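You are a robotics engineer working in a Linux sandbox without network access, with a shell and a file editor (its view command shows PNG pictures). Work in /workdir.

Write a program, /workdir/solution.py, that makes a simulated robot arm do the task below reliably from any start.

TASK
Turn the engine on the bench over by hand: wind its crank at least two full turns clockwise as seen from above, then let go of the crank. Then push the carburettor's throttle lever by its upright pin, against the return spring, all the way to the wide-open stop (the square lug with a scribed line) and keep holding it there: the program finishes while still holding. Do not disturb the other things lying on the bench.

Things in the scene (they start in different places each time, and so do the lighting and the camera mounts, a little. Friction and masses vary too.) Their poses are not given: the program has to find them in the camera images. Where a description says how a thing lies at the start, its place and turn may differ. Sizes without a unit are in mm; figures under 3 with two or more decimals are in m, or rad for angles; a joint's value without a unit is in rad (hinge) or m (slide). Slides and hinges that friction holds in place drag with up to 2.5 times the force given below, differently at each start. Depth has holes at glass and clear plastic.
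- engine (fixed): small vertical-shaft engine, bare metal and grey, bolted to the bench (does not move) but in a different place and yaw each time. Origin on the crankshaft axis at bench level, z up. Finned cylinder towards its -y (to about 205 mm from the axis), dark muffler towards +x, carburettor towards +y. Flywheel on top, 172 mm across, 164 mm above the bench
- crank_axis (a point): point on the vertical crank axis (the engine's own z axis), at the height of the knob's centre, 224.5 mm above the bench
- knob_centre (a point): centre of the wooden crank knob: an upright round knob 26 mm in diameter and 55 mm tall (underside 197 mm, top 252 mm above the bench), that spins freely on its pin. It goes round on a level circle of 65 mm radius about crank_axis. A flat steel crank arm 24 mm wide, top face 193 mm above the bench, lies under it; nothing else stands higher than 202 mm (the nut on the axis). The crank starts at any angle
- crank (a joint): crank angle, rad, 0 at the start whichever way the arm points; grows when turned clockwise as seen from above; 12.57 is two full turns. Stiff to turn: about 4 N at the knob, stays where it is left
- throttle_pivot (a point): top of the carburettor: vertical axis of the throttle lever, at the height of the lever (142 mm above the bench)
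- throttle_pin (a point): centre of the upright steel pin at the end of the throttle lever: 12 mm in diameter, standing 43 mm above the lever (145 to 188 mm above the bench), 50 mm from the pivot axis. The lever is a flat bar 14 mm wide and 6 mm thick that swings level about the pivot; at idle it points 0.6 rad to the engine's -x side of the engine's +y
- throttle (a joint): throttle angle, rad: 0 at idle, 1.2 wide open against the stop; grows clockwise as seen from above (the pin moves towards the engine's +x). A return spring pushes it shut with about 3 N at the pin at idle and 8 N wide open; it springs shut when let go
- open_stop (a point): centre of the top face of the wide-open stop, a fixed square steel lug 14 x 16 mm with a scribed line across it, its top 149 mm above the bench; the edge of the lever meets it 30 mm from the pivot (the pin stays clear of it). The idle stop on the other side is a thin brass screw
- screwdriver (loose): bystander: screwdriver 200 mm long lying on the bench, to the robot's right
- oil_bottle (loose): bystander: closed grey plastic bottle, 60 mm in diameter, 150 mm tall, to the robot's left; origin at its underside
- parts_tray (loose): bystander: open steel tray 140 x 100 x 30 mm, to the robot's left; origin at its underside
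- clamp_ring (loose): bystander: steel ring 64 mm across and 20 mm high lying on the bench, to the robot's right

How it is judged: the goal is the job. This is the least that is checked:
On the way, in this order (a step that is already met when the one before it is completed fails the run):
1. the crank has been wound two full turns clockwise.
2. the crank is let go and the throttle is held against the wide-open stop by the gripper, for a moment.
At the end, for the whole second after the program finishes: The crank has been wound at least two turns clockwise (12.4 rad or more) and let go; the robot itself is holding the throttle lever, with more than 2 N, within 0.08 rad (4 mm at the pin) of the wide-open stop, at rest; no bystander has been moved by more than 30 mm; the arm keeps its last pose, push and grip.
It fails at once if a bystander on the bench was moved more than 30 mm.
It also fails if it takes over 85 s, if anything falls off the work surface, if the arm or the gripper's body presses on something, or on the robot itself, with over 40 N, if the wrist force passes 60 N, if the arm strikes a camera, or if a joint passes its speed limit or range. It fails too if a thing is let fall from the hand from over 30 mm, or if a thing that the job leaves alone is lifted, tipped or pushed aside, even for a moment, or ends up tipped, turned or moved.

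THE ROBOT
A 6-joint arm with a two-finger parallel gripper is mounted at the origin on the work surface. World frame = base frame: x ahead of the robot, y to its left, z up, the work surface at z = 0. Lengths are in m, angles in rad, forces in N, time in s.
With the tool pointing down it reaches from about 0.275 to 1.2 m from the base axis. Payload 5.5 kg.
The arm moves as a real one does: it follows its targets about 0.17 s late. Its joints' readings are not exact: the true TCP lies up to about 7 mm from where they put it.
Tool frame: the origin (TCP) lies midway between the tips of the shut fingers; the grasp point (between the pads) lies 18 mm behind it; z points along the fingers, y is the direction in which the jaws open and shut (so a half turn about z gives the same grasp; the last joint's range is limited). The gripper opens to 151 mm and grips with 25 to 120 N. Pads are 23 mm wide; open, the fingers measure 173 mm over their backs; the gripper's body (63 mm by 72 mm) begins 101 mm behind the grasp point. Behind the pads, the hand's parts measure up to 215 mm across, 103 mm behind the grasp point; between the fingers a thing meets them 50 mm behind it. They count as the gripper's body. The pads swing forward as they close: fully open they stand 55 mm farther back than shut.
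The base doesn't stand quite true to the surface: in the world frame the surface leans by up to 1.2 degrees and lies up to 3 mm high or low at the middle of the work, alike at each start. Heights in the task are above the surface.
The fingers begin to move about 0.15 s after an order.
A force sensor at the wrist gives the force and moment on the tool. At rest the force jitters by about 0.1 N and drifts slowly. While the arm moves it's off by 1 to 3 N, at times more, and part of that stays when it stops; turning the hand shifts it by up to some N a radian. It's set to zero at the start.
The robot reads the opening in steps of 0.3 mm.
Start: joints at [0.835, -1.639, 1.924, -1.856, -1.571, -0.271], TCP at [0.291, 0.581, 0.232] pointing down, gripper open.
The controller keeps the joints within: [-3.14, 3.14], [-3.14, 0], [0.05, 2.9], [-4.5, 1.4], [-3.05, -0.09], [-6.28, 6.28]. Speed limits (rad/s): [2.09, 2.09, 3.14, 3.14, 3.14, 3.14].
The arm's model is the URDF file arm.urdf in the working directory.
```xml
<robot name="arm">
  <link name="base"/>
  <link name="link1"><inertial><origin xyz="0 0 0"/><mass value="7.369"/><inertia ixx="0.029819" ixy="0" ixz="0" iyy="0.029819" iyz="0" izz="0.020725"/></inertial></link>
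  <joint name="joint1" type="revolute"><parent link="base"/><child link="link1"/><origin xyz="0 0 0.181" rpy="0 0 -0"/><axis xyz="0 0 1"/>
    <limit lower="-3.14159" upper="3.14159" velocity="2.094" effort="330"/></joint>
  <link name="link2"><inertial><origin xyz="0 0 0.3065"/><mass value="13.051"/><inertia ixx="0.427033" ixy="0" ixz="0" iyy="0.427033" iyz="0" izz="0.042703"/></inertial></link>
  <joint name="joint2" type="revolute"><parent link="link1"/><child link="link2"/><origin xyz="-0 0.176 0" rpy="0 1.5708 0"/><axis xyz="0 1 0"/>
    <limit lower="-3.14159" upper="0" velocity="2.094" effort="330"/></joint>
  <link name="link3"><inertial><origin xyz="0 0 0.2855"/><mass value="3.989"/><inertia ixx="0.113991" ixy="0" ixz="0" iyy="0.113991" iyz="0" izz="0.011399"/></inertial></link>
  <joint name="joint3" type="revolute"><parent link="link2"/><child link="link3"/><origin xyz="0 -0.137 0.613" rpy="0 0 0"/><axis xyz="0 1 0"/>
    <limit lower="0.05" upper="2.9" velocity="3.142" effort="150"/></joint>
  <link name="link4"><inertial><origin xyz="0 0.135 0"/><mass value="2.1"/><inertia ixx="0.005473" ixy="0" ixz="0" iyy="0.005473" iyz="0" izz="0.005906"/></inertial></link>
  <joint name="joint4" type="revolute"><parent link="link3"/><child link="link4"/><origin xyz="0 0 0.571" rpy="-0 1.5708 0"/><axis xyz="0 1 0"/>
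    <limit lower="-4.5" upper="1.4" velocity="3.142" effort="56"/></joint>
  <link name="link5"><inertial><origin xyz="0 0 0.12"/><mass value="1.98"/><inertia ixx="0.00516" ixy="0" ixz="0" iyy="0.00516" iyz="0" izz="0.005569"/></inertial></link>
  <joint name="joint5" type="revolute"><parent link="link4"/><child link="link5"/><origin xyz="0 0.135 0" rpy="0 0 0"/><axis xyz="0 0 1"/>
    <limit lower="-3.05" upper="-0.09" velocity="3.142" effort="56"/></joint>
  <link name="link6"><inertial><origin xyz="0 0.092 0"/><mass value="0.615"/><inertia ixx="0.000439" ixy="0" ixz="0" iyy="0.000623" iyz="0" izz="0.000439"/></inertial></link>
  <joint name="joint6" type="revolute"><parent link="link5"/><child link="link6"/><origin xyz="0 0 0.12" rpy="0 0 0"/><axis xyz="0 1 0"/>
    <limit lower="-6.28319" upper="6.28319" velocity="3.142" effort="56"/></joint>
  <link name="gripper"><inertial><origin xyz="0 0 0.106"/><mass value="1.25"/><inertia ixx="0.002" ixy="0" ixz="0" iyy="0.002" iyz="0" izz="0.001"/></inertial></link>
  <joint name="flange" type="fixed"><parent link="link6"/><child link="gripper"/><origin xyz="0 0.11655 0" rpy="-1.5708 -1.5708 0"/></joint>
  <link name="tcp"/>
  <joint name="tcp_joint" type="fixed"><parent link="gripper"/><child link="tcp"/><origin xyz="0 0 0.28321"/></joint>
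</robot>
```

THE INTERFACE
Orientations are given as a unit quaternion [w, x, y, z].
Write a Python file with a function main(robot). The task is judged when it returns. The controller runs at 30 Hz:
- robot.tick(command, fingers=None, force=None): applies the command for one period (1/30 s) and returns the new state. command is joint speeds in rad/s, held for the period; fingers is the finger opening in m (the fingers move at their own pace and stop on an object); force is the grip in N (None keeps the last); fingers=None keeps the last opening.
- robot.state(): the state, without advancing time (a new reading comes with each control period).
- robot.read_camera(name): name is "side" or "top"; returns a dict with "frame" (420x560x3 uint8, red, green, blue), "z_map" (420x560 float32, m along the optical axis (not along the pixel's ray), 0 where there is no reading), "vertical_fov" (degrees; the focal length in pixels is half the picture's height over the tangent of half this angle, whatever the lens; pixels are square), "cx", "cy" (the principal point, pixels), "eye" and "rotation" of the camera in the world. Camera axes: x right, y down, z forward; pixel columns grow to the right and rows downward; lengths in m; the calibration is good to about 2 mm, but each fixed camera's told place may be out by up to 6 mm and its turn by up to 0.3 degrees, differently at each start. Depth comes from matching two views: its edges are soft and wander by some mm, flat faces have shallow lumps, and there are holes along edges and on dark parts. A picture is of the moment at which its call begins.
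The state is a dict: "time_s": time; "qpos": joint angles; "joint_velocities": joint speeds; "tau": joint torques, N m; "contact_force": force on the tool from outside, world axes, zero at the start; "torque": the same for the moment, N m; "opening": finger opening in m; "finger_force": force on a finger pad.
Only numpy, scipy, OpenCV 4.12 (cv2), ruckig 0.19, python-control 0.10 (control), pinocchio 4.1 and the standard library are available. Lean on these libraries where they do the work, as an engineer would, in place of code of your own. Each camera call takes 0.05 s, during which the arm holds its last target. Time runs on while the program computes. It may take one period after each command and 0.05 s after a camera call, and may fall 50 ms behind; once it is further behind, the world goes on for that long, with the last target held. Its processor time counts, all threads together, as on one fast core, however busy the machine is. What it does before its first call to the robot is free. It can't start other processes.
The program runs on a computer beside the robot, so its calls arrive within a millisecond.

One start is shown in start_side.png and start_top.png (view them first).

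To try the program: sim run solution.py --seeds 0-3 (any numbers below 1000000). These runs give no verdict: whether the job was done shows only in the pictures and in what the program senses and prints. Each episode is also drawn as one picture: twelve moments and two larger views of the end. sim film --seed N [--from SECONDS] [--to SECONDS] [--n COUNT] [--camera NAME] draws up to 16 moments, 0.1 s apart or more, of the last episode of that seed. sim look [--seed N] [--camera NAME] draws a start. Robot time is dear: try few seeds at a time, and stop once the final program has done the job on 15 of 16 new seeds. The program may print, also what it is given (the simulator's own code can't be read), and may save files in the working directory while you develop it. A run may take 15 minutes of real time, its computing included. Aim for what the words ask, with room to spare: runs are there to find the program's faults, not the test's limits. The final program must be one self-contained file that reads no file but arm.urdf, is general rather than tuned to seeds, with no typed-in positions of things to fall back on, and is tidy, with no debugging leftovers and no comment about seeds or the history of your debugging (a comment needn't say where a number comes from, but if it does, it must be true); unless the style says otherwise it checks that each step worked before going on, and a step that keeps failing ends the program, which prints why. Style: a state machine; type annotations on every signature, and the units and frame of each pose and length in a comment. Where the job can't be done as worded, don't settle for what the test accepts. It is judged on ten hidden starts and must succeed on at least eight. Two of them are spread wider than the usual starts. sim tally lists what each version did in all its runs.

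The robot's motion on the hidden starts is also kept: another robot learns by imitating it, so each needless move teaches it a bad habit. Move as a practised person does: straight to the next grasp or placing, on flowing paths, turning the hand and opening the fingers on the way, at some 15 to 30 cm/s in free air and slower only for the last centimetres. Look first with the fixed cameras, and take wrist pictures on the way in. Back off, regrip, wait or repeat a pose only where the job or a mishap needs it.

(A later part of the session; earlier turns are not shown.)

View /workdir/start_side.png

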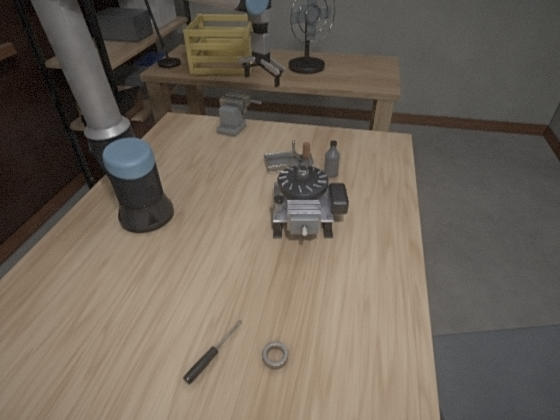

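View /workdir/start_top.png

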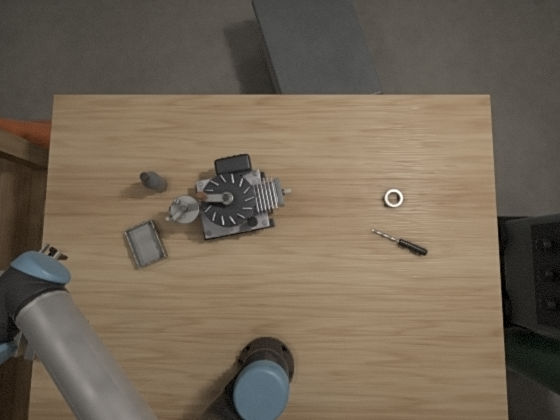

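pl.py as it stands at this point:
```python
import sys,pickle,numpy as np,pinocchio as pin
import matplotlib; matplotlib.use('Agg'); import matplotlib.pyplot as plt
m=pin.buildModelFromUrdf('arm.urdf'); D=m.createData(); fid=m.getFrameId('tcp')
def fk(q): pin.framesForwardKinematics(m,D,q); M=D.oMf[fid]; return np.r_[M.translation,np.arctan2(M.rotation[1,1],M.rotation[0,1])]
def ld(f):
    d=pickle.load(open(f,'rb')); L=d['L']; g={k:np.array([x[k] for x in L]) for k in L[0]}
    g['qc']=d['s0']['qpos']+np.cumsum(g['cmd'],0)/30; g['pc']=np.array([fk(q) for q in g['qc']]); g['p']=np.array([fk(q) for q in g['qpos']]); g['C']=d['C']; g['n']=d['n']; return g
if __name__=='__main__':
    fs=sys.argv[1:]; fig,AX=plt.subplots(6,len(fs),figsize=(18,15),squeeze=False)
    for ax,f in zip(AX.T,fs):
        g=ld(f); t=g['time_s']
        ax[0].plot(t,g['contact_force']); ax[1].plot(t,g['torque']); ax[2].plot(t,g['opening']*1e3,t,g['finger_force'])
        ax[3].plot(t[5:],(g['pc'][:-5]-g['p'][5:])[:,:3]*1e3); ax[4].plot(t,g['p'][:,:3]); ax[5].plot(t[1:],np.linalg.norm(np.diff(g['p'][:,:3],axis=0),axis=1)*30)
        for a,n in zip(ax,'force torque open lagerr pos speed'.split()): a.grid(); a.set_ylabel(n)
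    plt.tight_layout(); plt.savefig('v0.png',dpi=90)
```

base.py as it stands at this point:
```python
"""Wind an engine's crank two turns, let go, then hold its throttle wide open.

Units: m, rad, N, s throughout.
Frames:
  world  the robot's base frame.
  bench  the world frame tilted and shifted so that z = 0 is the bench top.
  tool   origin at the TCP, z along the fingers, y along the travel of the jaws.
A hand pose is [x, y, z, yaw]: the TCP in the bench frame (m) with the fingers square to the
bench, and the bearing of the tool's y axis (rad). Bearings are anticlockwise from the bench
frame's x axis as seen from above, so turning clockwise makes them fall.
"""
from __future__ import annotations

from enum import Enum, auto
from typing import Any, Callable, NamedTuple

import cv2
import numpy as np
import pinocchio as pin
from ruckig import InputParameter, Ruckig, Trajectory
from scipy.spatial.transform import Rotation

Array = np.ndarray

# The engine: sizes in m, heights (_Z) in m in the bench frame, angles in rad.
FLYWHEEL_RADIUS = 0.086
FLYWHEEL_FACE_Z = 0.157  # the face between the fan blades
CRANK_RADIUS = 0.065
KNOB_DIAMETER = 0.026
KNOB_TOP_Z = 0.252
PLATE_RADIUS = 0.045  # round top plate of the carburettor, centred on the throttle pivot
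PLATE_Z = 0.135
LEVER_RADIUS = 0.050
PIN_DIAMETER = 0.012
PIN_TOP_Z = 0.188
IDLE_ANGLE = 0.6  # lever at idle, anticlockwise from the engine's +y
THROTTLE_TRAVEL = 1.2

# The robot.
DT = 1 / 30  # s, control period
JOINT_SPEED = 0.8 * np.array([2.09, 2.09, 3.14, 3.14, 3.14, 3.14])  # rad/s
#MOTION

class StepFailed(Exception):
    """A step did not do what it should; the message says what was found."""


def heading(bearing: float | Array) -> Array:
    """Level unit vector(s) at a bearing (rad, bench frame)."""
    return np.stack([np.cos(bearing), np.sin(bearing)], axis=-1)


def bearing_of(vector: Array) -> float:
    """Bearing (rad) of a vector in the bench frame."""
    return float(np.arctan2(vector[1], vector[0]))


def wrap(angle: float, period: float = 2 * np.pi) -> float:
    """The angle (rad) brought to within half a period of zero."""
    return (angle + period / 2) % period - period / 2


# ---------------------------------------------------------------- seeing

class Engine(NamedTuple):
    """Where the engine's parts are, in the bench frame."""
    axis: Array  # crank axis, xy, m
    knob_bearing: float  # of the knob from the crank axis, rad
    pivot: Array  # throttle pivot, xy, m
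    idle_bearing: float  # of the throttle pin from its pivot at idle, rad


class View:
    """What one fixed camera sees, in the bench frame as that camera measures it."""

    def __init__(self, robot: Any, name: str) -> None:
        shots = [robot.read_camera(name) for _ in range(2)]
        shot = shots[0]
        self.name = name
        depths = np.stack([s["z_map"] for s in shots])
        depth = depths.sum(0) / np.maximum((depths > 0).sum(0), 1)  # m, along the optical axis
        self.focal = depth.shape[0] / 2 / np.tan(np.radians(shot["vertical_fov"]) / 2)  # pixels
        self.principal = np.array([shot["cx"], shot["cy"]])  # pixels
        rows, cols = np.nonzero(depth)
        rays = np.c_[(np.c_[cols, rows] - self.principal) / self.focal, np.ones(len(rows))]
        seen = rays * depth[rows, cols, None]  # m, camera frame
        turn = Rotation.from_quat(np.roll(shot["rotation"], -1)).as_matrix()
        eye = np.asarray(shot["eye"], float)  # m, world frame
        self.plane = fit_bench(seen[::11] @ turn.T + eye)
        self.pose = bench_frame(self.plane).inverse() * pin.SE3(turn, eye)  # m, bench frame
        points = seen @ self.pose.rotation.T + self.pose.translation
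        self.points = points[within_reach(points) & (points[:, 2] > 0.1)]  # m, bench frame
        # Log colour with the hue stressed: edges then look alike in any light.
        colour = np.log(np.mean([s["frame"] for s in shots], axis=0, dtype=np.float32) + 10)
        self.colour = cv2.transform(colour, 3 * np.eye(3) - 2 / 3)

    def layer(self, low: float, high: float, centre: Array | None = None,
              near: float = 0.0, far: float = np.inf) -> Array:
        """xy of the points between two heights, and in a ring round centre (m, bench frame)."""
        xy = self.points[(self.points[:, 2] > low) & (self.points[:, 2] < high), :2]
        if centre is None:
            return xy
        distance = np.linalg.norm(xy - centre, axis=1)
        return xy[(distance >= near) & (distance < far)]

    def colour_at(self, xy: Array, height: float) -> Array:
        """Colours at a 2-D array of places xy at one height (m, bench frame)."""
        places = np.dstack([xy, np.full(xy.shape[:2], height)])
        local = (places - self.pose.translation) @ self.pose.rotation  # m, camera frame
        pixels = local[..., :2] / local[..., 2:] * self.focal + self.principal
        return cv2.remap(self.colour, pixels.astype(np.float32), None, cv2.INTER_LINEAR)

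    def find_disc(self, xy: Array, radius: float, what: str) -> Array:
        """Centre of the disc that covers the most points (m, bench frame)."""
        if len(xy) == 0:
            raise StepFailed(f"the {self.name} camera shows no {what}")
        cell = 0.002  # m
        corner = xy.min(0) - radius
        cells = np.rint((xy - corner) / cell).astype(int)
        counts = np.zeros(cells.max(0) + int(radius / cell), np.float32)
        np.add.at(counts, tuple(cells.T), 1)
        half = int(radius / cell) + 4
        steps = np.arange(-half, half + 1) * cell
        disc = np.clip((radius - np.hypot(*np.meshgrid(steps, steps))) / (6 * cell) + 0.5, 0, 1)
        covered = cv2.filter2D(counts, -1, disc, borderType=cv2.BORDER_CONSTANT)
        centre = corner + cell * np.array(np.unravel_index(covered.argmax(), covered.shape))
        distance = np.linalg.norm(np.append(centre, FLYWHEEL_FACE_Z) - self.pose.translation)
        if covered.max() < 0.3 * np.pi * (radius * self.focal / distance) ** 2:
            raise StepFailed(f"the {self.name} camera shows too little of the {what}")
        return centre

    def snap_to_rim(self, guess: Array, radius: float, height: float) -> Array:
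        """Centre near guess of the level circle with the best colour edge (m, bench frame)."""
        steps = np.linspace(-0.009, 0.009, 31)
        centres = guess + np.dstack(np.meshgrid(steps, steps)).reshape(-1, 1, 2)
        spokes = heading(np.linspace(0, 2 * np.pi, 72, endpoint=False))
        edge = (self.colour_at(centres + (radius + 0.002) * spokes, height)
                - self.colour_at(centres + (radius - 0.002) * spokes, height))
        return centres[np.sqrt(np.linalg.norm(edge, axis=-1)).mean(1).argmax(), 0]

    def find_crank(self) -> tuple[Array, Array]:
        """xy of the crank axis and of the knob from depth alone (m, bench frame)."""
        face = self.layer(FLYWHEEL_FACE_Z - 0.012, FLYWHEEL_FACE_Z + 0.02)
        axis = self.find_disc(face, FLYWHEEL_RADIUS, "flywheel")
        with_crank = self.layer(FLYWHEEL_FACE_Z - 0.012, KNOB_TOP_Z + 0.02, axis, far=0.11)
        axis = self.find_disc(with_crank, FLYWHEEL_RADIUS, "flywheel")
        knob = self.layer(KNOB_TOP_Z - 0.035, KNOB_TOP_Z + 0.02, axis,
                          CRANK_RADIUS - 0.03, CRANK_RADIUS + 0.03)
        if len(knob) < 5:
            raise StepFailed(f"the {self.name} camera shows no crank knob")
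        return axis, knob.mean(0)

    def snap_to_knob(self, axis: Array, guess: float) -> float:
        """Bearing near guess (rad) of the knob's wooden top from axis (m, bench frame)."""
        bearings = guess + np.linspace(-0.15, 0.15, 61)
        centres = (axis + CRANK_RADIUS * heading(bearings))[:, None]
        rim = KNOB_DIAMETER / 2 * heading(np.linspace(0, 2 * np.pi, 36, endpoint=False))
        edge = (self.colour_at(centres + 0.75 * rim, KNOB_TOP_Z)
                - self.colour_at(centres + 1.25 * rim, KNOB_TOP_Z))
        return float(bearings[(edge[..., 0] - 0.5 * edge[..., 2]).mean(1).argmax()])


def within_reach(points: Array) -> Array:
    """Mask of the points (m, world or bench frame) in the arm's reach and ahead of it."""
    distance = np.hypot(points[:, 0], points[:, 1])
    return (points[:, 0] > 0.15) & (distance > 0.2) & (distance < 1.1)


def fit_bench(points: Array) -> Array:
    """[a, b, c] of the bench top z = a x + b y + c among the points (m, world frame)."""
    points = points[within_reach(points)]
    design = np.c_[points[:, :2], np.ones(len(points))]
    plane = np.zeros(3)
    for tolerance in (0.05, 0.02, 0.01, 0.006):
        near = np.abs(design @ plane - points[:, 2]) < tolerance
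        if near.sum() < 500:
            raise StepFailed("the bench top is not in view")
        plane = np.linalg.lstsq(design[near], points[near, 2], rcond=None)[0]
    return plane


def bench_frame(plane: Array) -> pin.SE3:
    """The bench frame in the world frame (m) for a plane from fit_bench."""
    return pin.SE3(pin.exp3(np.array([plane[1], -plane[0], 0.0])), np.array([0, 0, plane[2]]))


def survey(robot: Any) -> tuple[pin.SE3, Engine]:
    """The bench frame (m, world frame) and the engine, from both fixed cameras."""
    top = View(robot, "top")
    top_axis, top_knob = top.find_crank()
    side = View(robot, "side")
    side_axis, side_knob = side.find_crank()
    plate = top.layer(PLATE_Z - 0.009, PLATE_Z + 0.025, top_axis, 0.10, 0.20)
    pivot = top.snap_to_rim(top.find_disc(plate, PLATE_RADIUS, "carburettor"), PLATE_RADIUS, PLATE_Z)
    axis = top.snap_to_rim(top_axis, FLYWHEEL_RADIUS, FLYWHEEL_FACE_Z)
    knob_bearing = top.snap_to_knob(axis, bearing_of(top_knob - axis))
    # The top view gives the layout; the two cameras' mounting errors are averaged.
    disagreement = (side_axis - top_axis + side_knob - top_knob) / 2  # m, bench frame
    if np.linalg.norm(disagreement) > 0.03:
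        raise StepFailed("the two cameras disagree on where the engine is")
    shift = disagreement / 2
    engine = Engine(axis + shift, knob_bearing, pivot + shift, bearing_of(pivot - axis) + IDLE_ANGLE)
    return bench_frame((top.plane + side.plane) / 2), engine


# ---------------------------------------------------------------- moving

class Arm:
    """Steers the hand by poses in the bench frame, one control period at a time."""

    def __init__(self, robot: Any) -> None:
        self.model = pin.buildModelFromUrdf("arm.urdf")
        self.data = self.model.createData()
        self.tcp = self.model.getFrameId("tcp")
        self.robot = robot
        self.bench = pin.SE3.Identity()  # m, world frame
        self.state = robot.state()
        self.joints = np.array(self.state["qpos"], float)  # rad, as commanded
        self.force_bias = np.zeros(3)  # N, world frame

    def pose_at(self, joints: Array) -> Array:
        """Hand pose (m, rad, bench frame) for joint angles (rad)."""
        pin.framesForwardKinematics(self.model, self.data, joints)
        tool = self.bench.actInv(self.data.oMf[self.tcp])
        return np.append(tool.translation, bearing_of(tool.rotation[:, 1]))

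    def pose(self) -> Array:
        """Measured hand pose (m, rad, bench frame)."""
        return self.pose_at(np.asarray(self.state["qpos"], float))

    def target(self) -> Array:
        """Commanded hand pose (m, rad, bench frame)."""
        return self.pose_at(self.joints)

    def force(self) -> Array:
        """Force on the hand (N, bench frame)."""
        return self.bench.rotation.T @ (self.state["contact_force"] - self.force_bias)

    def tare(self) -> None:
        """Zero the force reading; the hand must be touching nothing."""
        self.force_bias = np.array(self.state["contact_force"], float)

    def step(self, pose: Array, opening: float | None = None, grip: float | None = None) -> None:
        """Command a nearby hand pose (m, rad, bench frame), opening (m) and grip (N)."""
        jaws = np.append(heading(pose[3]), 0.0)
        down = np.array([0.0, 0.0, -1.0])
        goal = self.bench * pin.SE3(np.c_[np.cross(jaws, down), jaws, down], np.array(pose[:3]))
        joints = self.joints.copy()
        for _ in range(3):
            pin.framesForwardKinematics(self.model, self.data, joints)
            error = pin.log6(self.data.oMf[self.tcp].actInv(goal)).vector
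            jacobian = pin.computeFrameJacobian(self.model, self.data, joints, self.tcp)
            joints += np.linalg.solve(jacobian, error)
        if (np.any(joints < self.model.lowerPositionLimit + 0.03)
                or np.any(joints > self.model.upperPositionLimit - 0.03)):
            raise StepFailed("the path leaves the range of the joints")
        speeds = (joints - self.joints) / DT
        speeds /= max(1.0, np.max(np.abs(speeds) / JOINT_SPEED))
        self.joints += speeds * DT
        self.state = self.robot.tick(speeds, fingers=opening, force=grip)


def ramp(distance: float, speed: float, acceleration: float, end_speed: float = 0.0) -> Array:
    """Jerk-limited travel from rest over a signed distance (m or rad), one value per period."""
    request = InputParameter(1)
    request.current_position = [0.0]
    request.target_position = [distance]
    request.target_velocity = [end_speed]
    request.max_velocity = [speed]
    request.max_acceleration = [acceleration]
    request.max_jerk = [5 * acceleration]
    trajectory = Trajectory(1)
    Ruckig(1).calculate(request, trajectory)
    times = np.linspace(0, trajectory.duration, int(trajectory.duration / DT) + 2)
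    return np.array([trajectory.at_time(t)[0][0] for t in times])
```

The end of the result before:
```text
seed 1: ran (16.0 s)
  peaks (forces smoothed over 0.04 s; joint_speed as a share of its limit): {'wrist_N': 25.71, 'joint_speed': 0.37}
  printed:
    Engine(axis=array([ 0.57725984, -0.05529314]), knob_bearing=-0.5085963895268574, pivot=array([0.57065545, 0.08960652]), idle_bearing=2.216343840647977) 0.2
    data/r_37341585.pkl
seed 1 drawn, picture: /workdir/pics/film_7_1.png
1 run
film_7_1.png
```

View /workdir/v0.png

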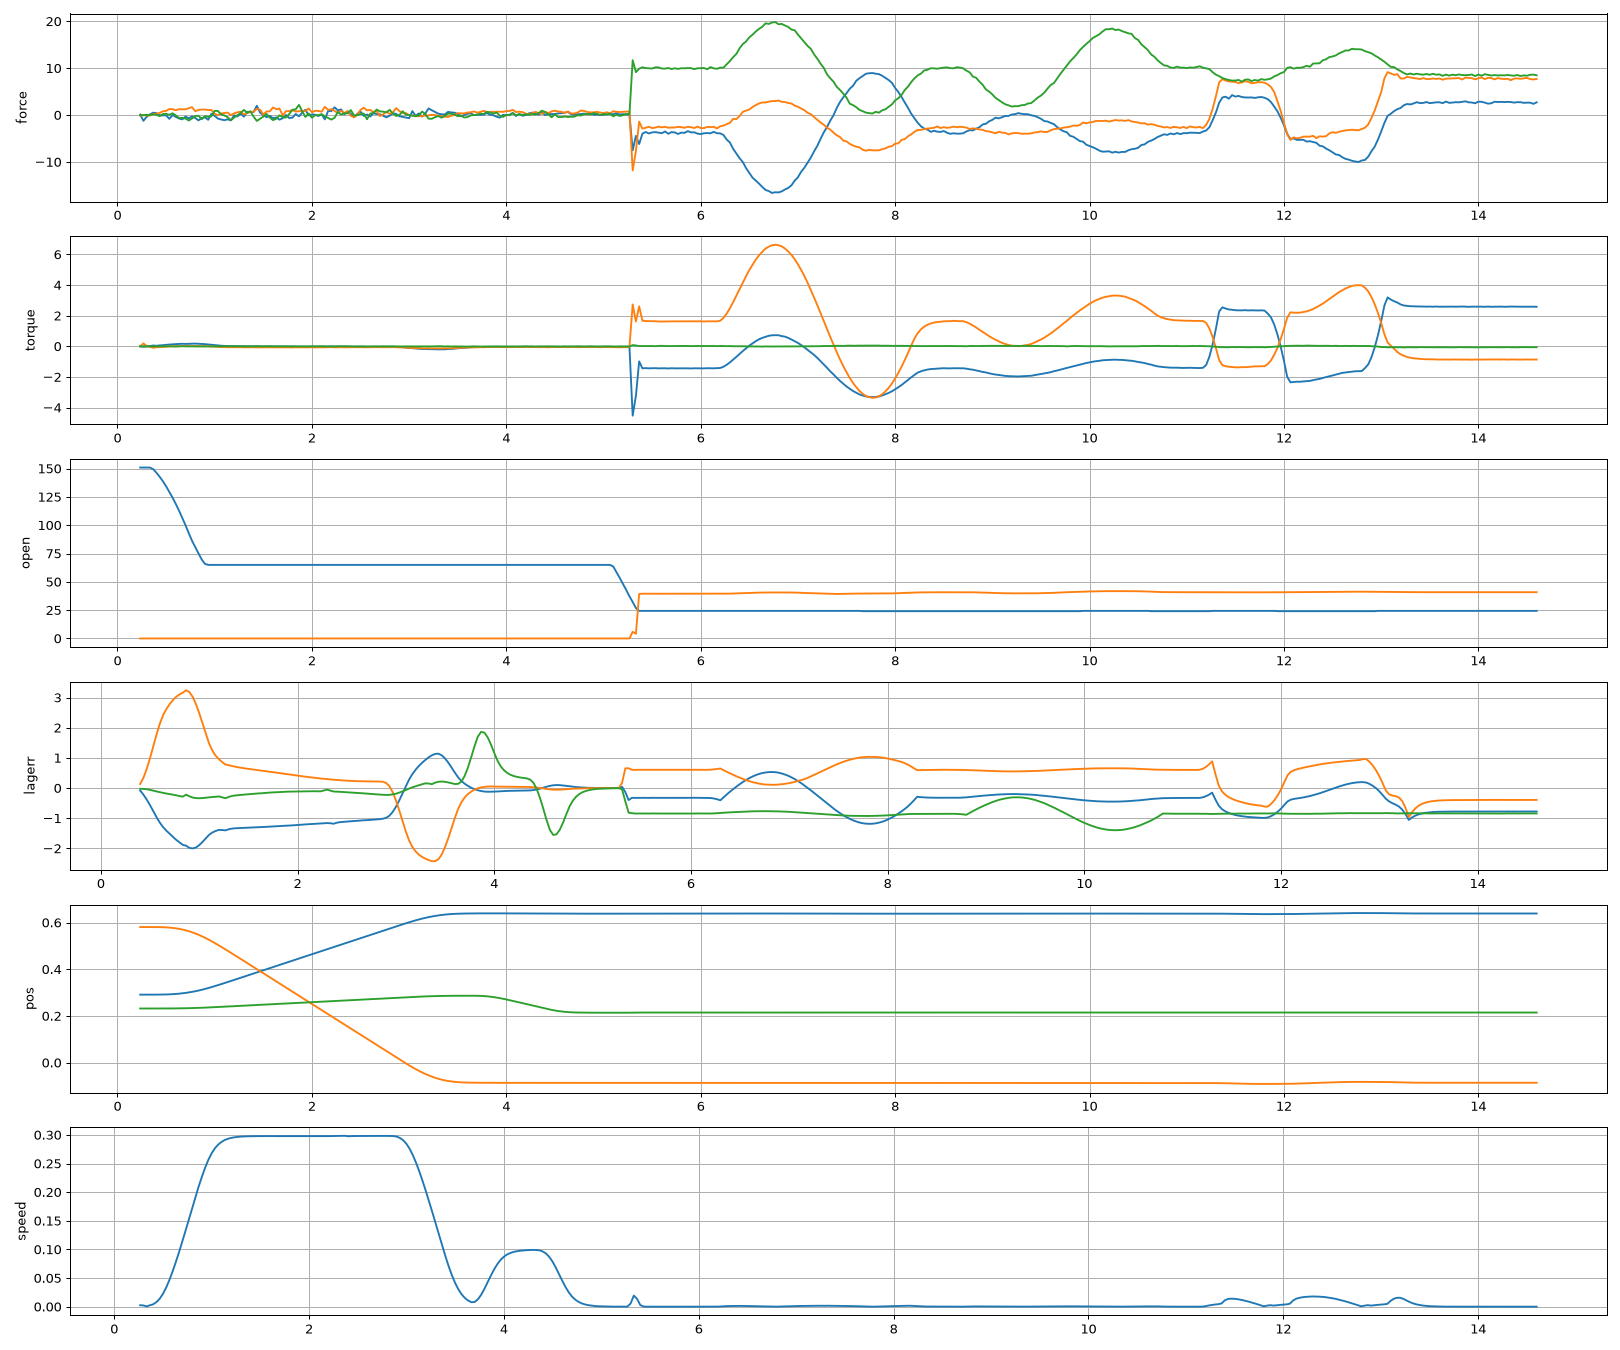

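```bash
cd /workdir; cat > t.py <<'E'
from pl import *
from scipy.optimize import least_squares
g=ld('data/r_37341585.pkl'); N=145; t=np.arange(N)/30
def sim(x):
    u=np.array([np.interp(t-x[0],t,g['qc'][:N,j]) for j in range(6)]).T; y=u.copy(); a=np.exp(-1/30/x[1])
    for i in range(1,N): y[i]=a*y[i-1]+(1-a)*(u[i]+u[i-1])/2
    return (y-g['qpos'][:N]).ravel()
r=least_squares(sim,[.07,.1]); print(r.x,r.fun.std())
F=g['contact_force'][165:]-g['contact_force'][140:150].mean(0); M=g['torque'][165:]-g['torque'][140:150].mean(0)
fk(g['qpos'][200]); R=D.oMf[fid].rotation; F=F@R; M=M@R
print(np.linalg.lstsq(np.c_[F[:,1],-F[:,0],np.ones(len(F))],M[:,2],rcond=None)[:2])
E
python3 t.py
```

View /workdir/pics/film_7_1.png

```text
[0.0610166  0.10189432] 0.0016550739857841379
(array([0.00034832, 0.00186126, 0.00110924]), array([0.00754649]))
```

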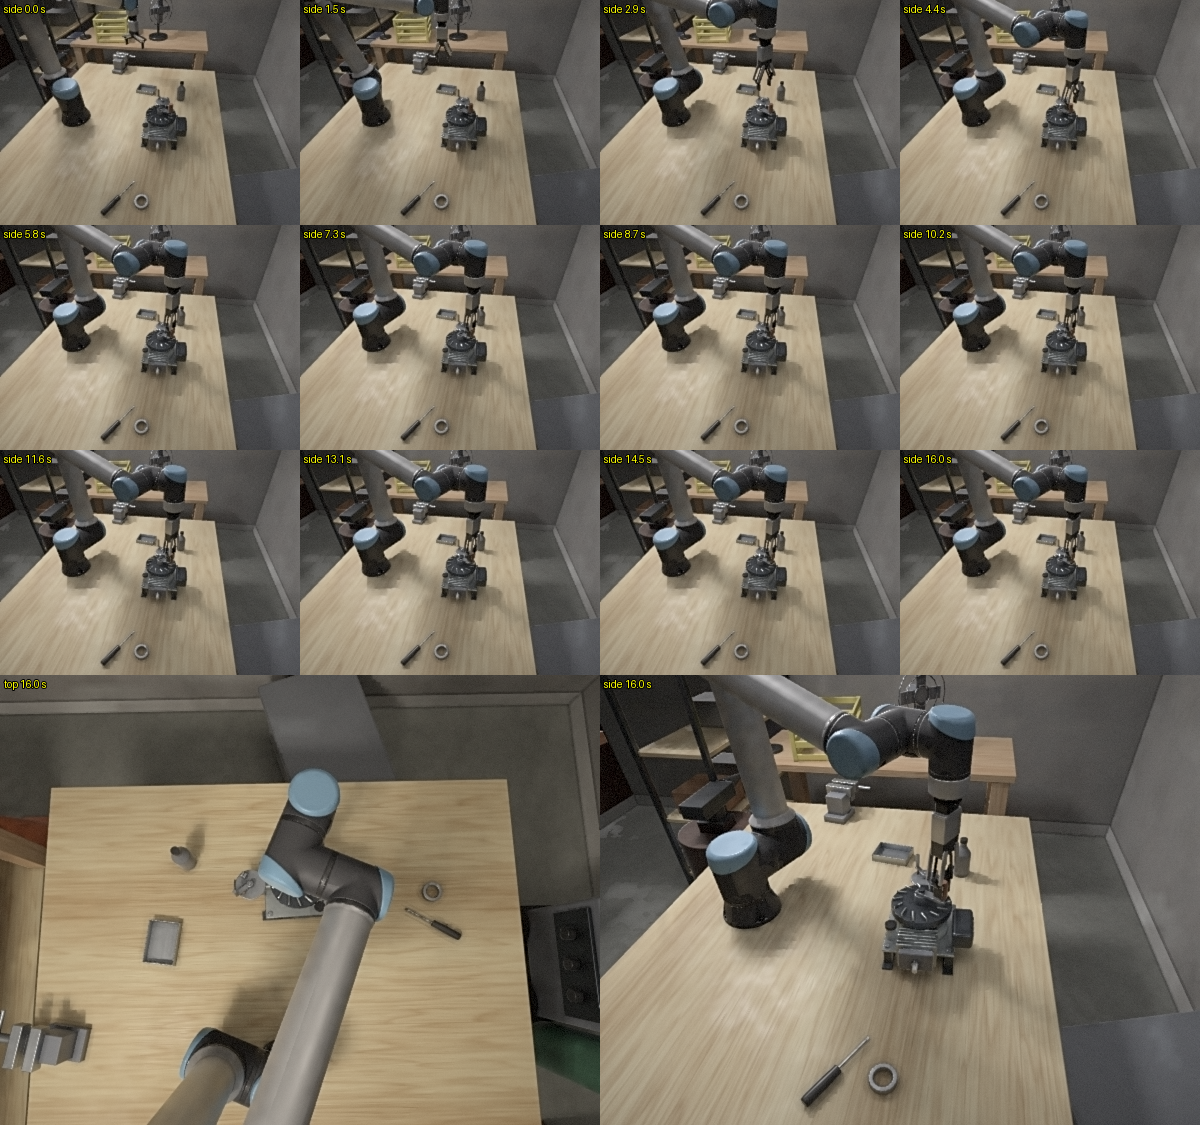

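```bash
cd /workdir; cat > rest.py <<'E'

def hop(arm: Arm, goal: Array, leave_z: float, enter_z: float, opening: float) -> None:
    """Arch over the knob to a hand pose (m, rad, bench frame) with the fingers at opening (m).

    Rise, travel and descent overlap; the hand moves sideways only once it is above leave_z and
    is lined up with the goal before it sinks below enter_z (m, bench frame).
    """
    start = arm.target()
    way = np.array([*(goal - start)[:2], 0.0, wrap(goal[3] - start[3], np.pi)])
    length = max(np.linalg.norm(way[:2]), abs(way[3]) * TRAVEL_SPEED / YAW_SPEED, 1e-3)  # m
    summit = max(PASS_Z, start[2], goal[2])
    rise = ramp(summit - start[2], LIFT_SPEED, ACCELERATION)
    travel = ramp(length, TRAVEL_SPEED, ACCELERATION)
    descent = ramp(summit - goal[2], LIFT_SPEED, ACCELERATION)
    travel_from = int(np.sum(start[2] + rise < leave_z))  # periods, as are the next two
    lined_up = travel_from + int(np.sum(travel < length - 0.004))
    descent_from = max(travel_from, lined_up - int(np.sum(summit - descent > enter_z)))
    for i in range(max(len(rise), travel_from + len(travel), descent_from + len(descent))):
        pose = start + way * travel.take(i - travel_from, mode="clip") / length
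        pose[2] += rise.take(i, mode="clip") - descent.take(i - descent_from, mode="clip")
        arm.step(pose, opening)
        if np.linalg.norm(arm.force()) > BUMP_FORCE:
            raise StepFailed("the hand touched something on its way")


def holds(arm: Arm, diameter: float) -> bool:
    """Whether the fingers are squeezing something of this diameter (m)."""
    return abs(arm.state["opening"] - diameter) < 0.005 and arm.state["finger_force"] > GRIP / 3


def pinch(arm: Arm, diameter: float) -> Array:
    """Close gently on an upright peg of a diameter (m) that gives way along the jaws.

    Returns where the peg stood (xy, m, bench frame), from the opening at the first touch.
    """
    pose = arm.target()
    jaws = heading(pose[3])
    order = arm.state["opening"]  # m
    offset = None  # m along the jaws
    for _ in range(int(2.0 / DT)):
        order = max(0.0, order - CLOSING_SPEED * DT)
        arm.step(pose, order, GRIP)
        gap = (arm.state["opening"] - diameter) / 2  # m, from each pad to a centred peg
        push = arm.force()[:2] @ jaws  # N
        if gap > 0.75 * FINGER_CLEARANCE:
            arm.tare()
        elif offset is None and abs(push) > TOUCH_FORCE:
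            offset = np.sign(push) * max(0.0, gap + CLOSING_SPEED * DT / 4)
        if holds(arm, diameter) and gap < 0.0005:
            return pose[:2] + (offset or 0.0) * jaws
    raise StepFailed(f"the fingers stopped at {arm.state['opening'] * 1000:.0f} mm, "
                     f"not {diameter * 1000:.0f} mm")


def open_fingers(arm: Arm, opening: float) -> None:
    """Stand still until the fingers are well on their way to an opening (m)."""
    pose = arm.target()
    for _ in range(int(1.5 / DT)):
        arm.step(pose, opening)
        if arm.state["opening"] > opening - 0.015 and arm.state["finger_force"] < 1.0:
            return
    raise StepFailed("the fingers did not open")


class Swing:
    """Leads a gripped peg clockwise round an upright axis.

    Radial and vertical force mean that the circle is misplaced, so the circle yields to them.
    """

    def __init__(self, arm: Arm, centre: Array, diameter: float, turn_hand: bool) -> None:
        start = arm.target()
        self.arm = arm
        self.diameter = diameter  # m, of the peg
        self.turn_hand = turn_hand
        self.centre = centre.copy()  # xy, m, bench frame
        self.radius = float(np.linalg.norm(start[:2] - centre))  # m
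        self.height, self.yaw = start[2:]  # m and rad, bench frame
        self.start_bearing = bearing_of(start[:2] - centre)  # rad, bench frame
        self.ordered = 0.0  # rad clockwise

    def turned(self) -> float:
        """Measured clockwise turn so far (rad)."""
        bearing = bearing_of(self.arm.pose()[:2] - self.centre)
        return self.ordered + wrap(self.start_bearing - self.ordered - bearing)

    def resistance(self) -> float:
        """Moment about the axis that opposes the swing, as a force at the peg (N)."""
        backwards = heading(self.start_bearing - self.turned() + np.pi / 2)
        return float(self.arm.force()[:2] @ backwards + self.arm.twist() / self.radius)

    def step(self, rate: float) -> None:
        """Swing clockwise at rate (rad/s) for one period."""
        force = self.arm.force()  # N, bench frame
        if not holds(self.arm, self.diameter):
            raise StepFailed("the grip was lost")
        if np.linalg.norm(force) > JAM_FORCE:
            raise StepFailed(f"it binds with {np.linalg.norm(force):.0f} N")
        outwards = heading(self.start_bearing - self.turned())
        give = YIELD * DT * (force[:2] @ outwards)  # m
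        self.centre += 0.8 * give * outwards
        self.radius += 0.2 * give
        self.height += 0.7 * YIELD * DT * force[2]
        self.ordered += rate * DT
        # Aiming ahead along the tangent keeps the lagging arm from cutting inside the circle.
        lead = SERVO_LAG * rate  # rad
        bearing = self.start_bearing - self.ordered
        xy = self.centre + self.radius * (heading(bearing) + lead * heading(bearing - np.pi / 2))
        yaw = self.yaw - (self.ordered + lead if self.turn_hand else 0.0)
        self.arm.step(np.array([*xy, self.height, yaw]), 0.0)

    def sweep(self, angles: Array) -> None:
        """Follow a series of clockwise angles (rad), one per period."""
        for rate in np.diff(angles) / DT:
            self.step(rate)


# ---------------------------------------------------------------- the job

class State(Enum):
    LOOK = auto()
    REACH_KNOB = auto()
    GRIP_KNOB = auto()
    WIND = auto()
    LET_GO = auto()
    REACH_PIN = auto()
    GRIP_PIN = auto()
    OPEN_THROTTLE = auto()
    HOLD = auto()
    WITHDRAW = auto()
    DONE = auto()


class Job:
    """The state machine: each state's method returns the next state or raises StepFailed."""

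    engine: Engine
    swing: Swing

    def __init__(self, robot: Any) -> None:
        self.robot = robot
        self.arm = Arm(robot)
        self.lookout = self.arm.joints.copy()  # rad; the cameras see past the arm from here
        self.failures = dict.fromkeys(State, 0)
        self.wound = 0.0  # rad, clockwise turn of the crank
        self.camera_error = np.zeros(2)  # m, bench frame: felt place minus seen place
        self.throttle_at_grip = 0.0  # rad
        self.hold_force = 0.0  # N at the pin

    def run(self) -> None:
        steps: dict[State, Callable[[], State]] = {
            State.LOOK: self.look, State.REACH_KNOB: self.reach_knob,
            State.GRIP_KNOB: self.grip_knob, State.WIND: self.wind, State.LET_GO: self.let_go,
            State.REACH_PIN: self.reach_pin, State.GRIP_PIN: self.grip_pin,
            State.OPEN_THROTTLE: self.open_throttle, State.HOLD: self.hold,
            State.WITHDRAW: self.withdraw}
        state = State.LOOK
        while state is not State.DONE:
            try:
                state = steps[state]()
            except StepFailed as reason:
                print(f"{state.name} failed: {reason}")
                self.failures[state] += 1
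                if self.failures[state] == MAX_TRIES:
                    print(f"Giving up: {state.name} failed {MAX_TRIES} times.")
                    return
                if state is not State.LOOK:
                    state = State.WITHDRAW

    def aim_offset(self, *states: State) -> float:
        """Shift across the pads (m), different after each failure of these states."""
        return AIM_OFFSETS[sum(self.failures[state] for state in states) % len(AIM_OFFSETS)]

    def throttle(self) -> float:
        """Throttle angle (rad) while the pin is held."""
        return self.throttle_at_grip + self.swing.turned()

    def look(self) -> State:
        self.arm.bench, self.engine = survey(self.robot)
        return State.REACH_PIN if self.wound >= TWO_TURNS + WIND_MARGIN / 2 else State.REACH_KNOB

    def reach_knob(self) -> State:
        """Straddle the knob with the jaws along its path, so that it can centre itself."""
        bearing = self.engine.knob_bearing
        radius = CRANK_RADIUS + self.aim_offset(State.GRIP_KNOB, State.WIND)
        xy = self.engine.axis + radius * heading(bearing)  # m, bench frame
        hop(self.arm, np.array([*xy, KNOB_GRIP_Z, bearing + np.pi / 2]),
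            0.0, KNOB_TOP_Z + HEADROOM, KNOB_OPENING)
        return State.GRIP_KNOB

    def grip_knob(self) -> State:
        knob = pinch(self.arm, KNOB_DIAMETER)  # xy, m, bench frame
        centre = knob - CRANK_RADIUS * heading(self.engine.knob_bearing)
        self.swing = Swing(self.arm, centre, KNOB_DIAMETER, turn_hand=False)
        self.wound += wrap(self.engine.knob_bearing - self.swing.start_bearing)
        return State.WIND

    def wind(self) -> State:
        """Wind the crank, and learn from the feel of it where the engine really stands."""
        before = self.wound
        forces, twists = [], []
        angles = ramp(TWO_TURNS + WIND_MARGIN - before, WIND_RATE, WIND_ACCELERATION)
        for rate in np.diff(angles) / DT:
            self.swing.step(rate)
            self.wound = before + self.swing.turned()
            forces.append(self.arm.force())
            twists.append(self.arm.twist())
        if self.wound < TWO_TURNS + WIND_MARGIN / 2:
            raise StepFailed(f"the crank has turned only {self.wound:.2f} rad")
        if self.wound - before > np.pi:
            # The twist per unit force tells how far off the middle of the pads the knob sits.
            fx, fy, _ = np.transpose(forces)
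            lever = np.linalg.lstsq(np.c_[fy, -fx, np.ones_like(fx)], twists, rcond=None)[0][:2]
            across = heading(self.swing.yaw + np.pi / 2)
            self.camera_error = self.swing.centre + (lever @ across) * across - self.engine.axis
            print('DBG err', self.camera_error*1e3, 'lat', lever@across*1e3, 'jaw', lever@heading(self.swing.yaw)*1e3, 'R', self.swing.radius, 'z', self.swing.height, 'before', before)
        return State.LET_GO

    def let_go(self) -> State:
        open_fingers(self.arm, PIN_OPENING)
        return State.REACH_PIN

    def reach_pin(self) -> State:
        """Straddle the pin a little ahead of idle, so that closing draws it off the idle screw."""
        bearing = self.engine.idle_bearing - PIN_LEAD
        radius = LEVER_RADIUS + self.aim_offset(State.GRIP_PIN, State.OPEN_THROTTLE, State.HOLD)
        xy = self.engine.pivot + self.camera_error + radius * heading(bearing)  # m, bench frame
        hop(self.arm, np.array([*xy, PIN_GRIP_Z, bearing + np.pi / 2]),
            KNOB_TOP_Z, PIN_TOP_Z + HEADROOM, PIN_OPENING)
        return State.GRIP_PIN

    def grip_pin(self) -> State:
        idle = pinch(self.arm, PIN_DIAMETER)  # xy, m, bench frame
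        pivot = idle - LEVER_RADIUS * heading(self.engine.idle_bearing)
        self.swing = Swing(self.arm, pivot, PIN_DIAMETER, turn_hand=True)
        self.throttle_at_grip = max(0.0, wrap(self.engine.idle_bearing - self.swing.start_bearing))
        print('DBG at grip', self.throttle_at_grip)
        return State.OPEN_THROTTLE

    def open_throttle(self) -> State:
        """Swing the lever nearly open, then creep on until the stop adds to the spring's force."""
        nearly_open = THROTTLE_TRAVEL - CREEP_ANGLE - self.throttle_at_grip  # rad
        self.swing.sweep(ramp(nearly_open, THROTTLE_RATE, THROTTLE_ACCELERATION, CREEP_RATE))
        self.hold_force = min(self.swing.resistance(), SPRING_FORCE_LIMIT) + STOP_FORCE
        print('DBG spring', self.swing.resistance())
        while self.swing.resistance() < self.hold_force - STOP_FORCE / 2:
            if self.throttle_at_grip + self.swing.ordered > THROTTLE_TRAVEL + 2 * STOP_TOLERANCE:
                raise StepFailed("the lever did not meet its stop")
            self.swing.step(CREEP_RATE)
        return State.HOLD

    def hold(self) -> State:
        """Settle the push against the stop until the lever stands still under it."""
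        recent: deque[float] = deque(maxlen=int(0.3 / DT))  # throttle angles, rad
        for _ in range(int(5.0 / DT)):
            shortfall = self.hold_force - self.swing.resistance()  # N
            self.swing.step(YIELD * shortfall / LEVER_RADIUS)
            recent.append(self.throttle())
            if abs(shortfall) > STOP_FORCE / 4:
                recent.clear()
            elif len(recent) == recent.maxlen and np.ptp(recent) < 0.005:
                break
        else:
            raise StepFailed("the push against the stop did not settle")
        if abs(self.throttle() - THROTTLE_TRAVEL) > STOP_TOLERANCE:
            raise StepFailed(f"the lever stopped at {self.throttle():.2f} rad")
        self.arm.step(self.arm.target())
        print(f"Crank wound {self.wound:.2f} rad and let go; throttle held on its stop at "
              f"{self.throttle():.2f} rad with {self.swing.resistance():.0f} N.")
        return State.DONE

    def withdraw(self) -> State:
        """After a mishap: ease off, let go and clear the cameras' view."""
        self.arm.step(self.arm.pose())
        open_fingers(self.arm, KNOB_OPENING)
        lookout = self.arm.pose_at(self.lookout)  # m, rad, bench frame
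        lookout[2] = max(lookout[2], PASS_Z)
        hop(self.arm, lookout, KNOB_TOP_Z + HEADROOM, PASS_Z, KNOB_OPENING)
        return State.LOOK


def main(robot: Any) -> None:
    Job(robot).run()
E
python3 - <<'E'
s=open('base.py').read()
s=s.replace('#MOTION\n','''SERVO_LAG = 0.10  # s, the first-order part of the arm's lateness

# Free moves: heights of the TCP in m, bench frame.
TRAVEL_SPEED = 0.28  # m/s
LIFT_SPEED = 0.15  # m/s
YAW_SPEED = 1.5  # rad/s
ACCELERATION = 0.7  # m/s^2
HEADROOM = 0.012  # m, for the error in any height
PASS_Z = KNOB_TOP_Z + 2 * HEADROOM
KNOB_GRIP_Z = 0.218
PIN_GRIP_Z = 0.164
BUMP_FORCE = 20.0  # N

# Gripping.
FINGER_CLEARANCE = 0.019  # m, on each side
KNOB_OPENING = KNOB_DIAMETER + 2 * FINGER_CLEARANCE  # m
PIN_OPENING = PIN_DIAMETER + 2 * FINGER_CLEARANCE  # m
CLOSING_SPEED = 0.07  # m/s
GRIP = 40.0  # N
TOUCH_FORCE = 1.5  # N
AIM_OFFSETS = (0.0, 0.008, -0.008)  # m, across the pads, on successive tries
MAX_TRIES = 3

# Winding and pushing.
YIELD = 0.0003  # m/s per N
JAM_FORCE = 42.0  # N
TWO_TURNS = 4 * np.pi  # rad
WIND_MARGIN = 0.35  # rad
WIND_RATE = 2.3  # rad/s
WIND_ACCELERATION = 2.5  # rad/s^2
PIN_LEAD = 0.1  # rad
THROTTLE_RATE = 1.0  # rad/s
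THROTTLE_ACCELERATION = 2.5  # rad/s^2
CREEP_ANGLE = 0.08  # rad before the stop
CREEP_RATE = 0.14  # rad/s
SPRING_FORCE_LIMIT = 14.0  # N; any more is not the spring's doing
STOP_FORCE = 8.0  # N at the pin, on top of the spring's force
STOP_TOLERANCE = 0.15  # rad, allowed error of the throttle angle reckoned from the hand

''')
s=s.replace("from enum","from collections import deque\nfrom enum")
s=s.replace("""        self.force_bias = np.zeros(3)  # N, world frame
""","""        self.force_bias = np.zeros(3)  # N, world frame
        self.torque_bias = np.zeros(3)  # N m, world frame
""")
s=s.replace('''    def tare(self) -> None:
        """Zero the force reading; the hand must be touching nothing."""
        self.force_bias = np.array(self.state["contact_force"], float)
''','''    def twist(self) -> float:
        """Moment on the hand about its upright axis (N m, anticlockwise from above)."""
        return float(self.bench.rotation[:, 2] @ (self.state["torque"] - self.torque_bias))

    def tare(self) -> None:
        """Zero the wrist sensor; the hand must be touching nothing."""
        self.force_bias = np.array(self.state["contact_force"], float)
        self.torque_bias = np.array(self.state["torque"], float)
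''')
open('solution.py','w').write(s+open('rest.py').read())
E
cat solution.py logw.py > dev.py; sim run dev.py --seeds 0-1;python3 pl.py data/r_39055470.pkl data/r_37341585.pkl
```

View /workdir/v0.png

```text
seed 0: ran (19.23 s)
  peaks (forces smoothed over 0.04 s; joint_speed as a share of its limit): {'wrist_N': 32.03, 'joint_speed': 0.31}
  printed:
    DBG err [-0.4536655  -0.90598556] lat -0.5924007657613191 jaw -3.8212366763298395 R 0.06531608813512936 z 0.21984806918714825 before -0.07804627544411957
    DBG at grip 0.1468331213568721
    DBG spring 7.210203433575909
    Crank wound 12.91 rad and let go; throttle held on its stop at 1.20 rad with 15 N.
    data/r_39055470.pkl
seed 1: ran (20.33 s)
  peaks (forces smoothed over 0.04 s; joint_speed as a share of its limit): {'wrist_N': 13.97, 'joint_speed': 0.35}
  printed:
    DBG err [-2.11229661 -2.93401824] lat 0.8429515074360746 jaw 1.6683925245540523 R 0.06534872684867638 z 0.21909974601411855 before -0.06089896212936674
    DBG at grip 0.0540358558025944
    DBG spring 7.8874176626199795
    Crank wound 12.91 rad and let go; throttle held on its stop at 1.30 rad with 15 N.
    data/r_37341585.pkl
seed 0 drawn, picture: /workdir/pics/film_9_0.png
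seed 1 drawn, picture: /workdir/pics/film_9_1.png
2 run
```

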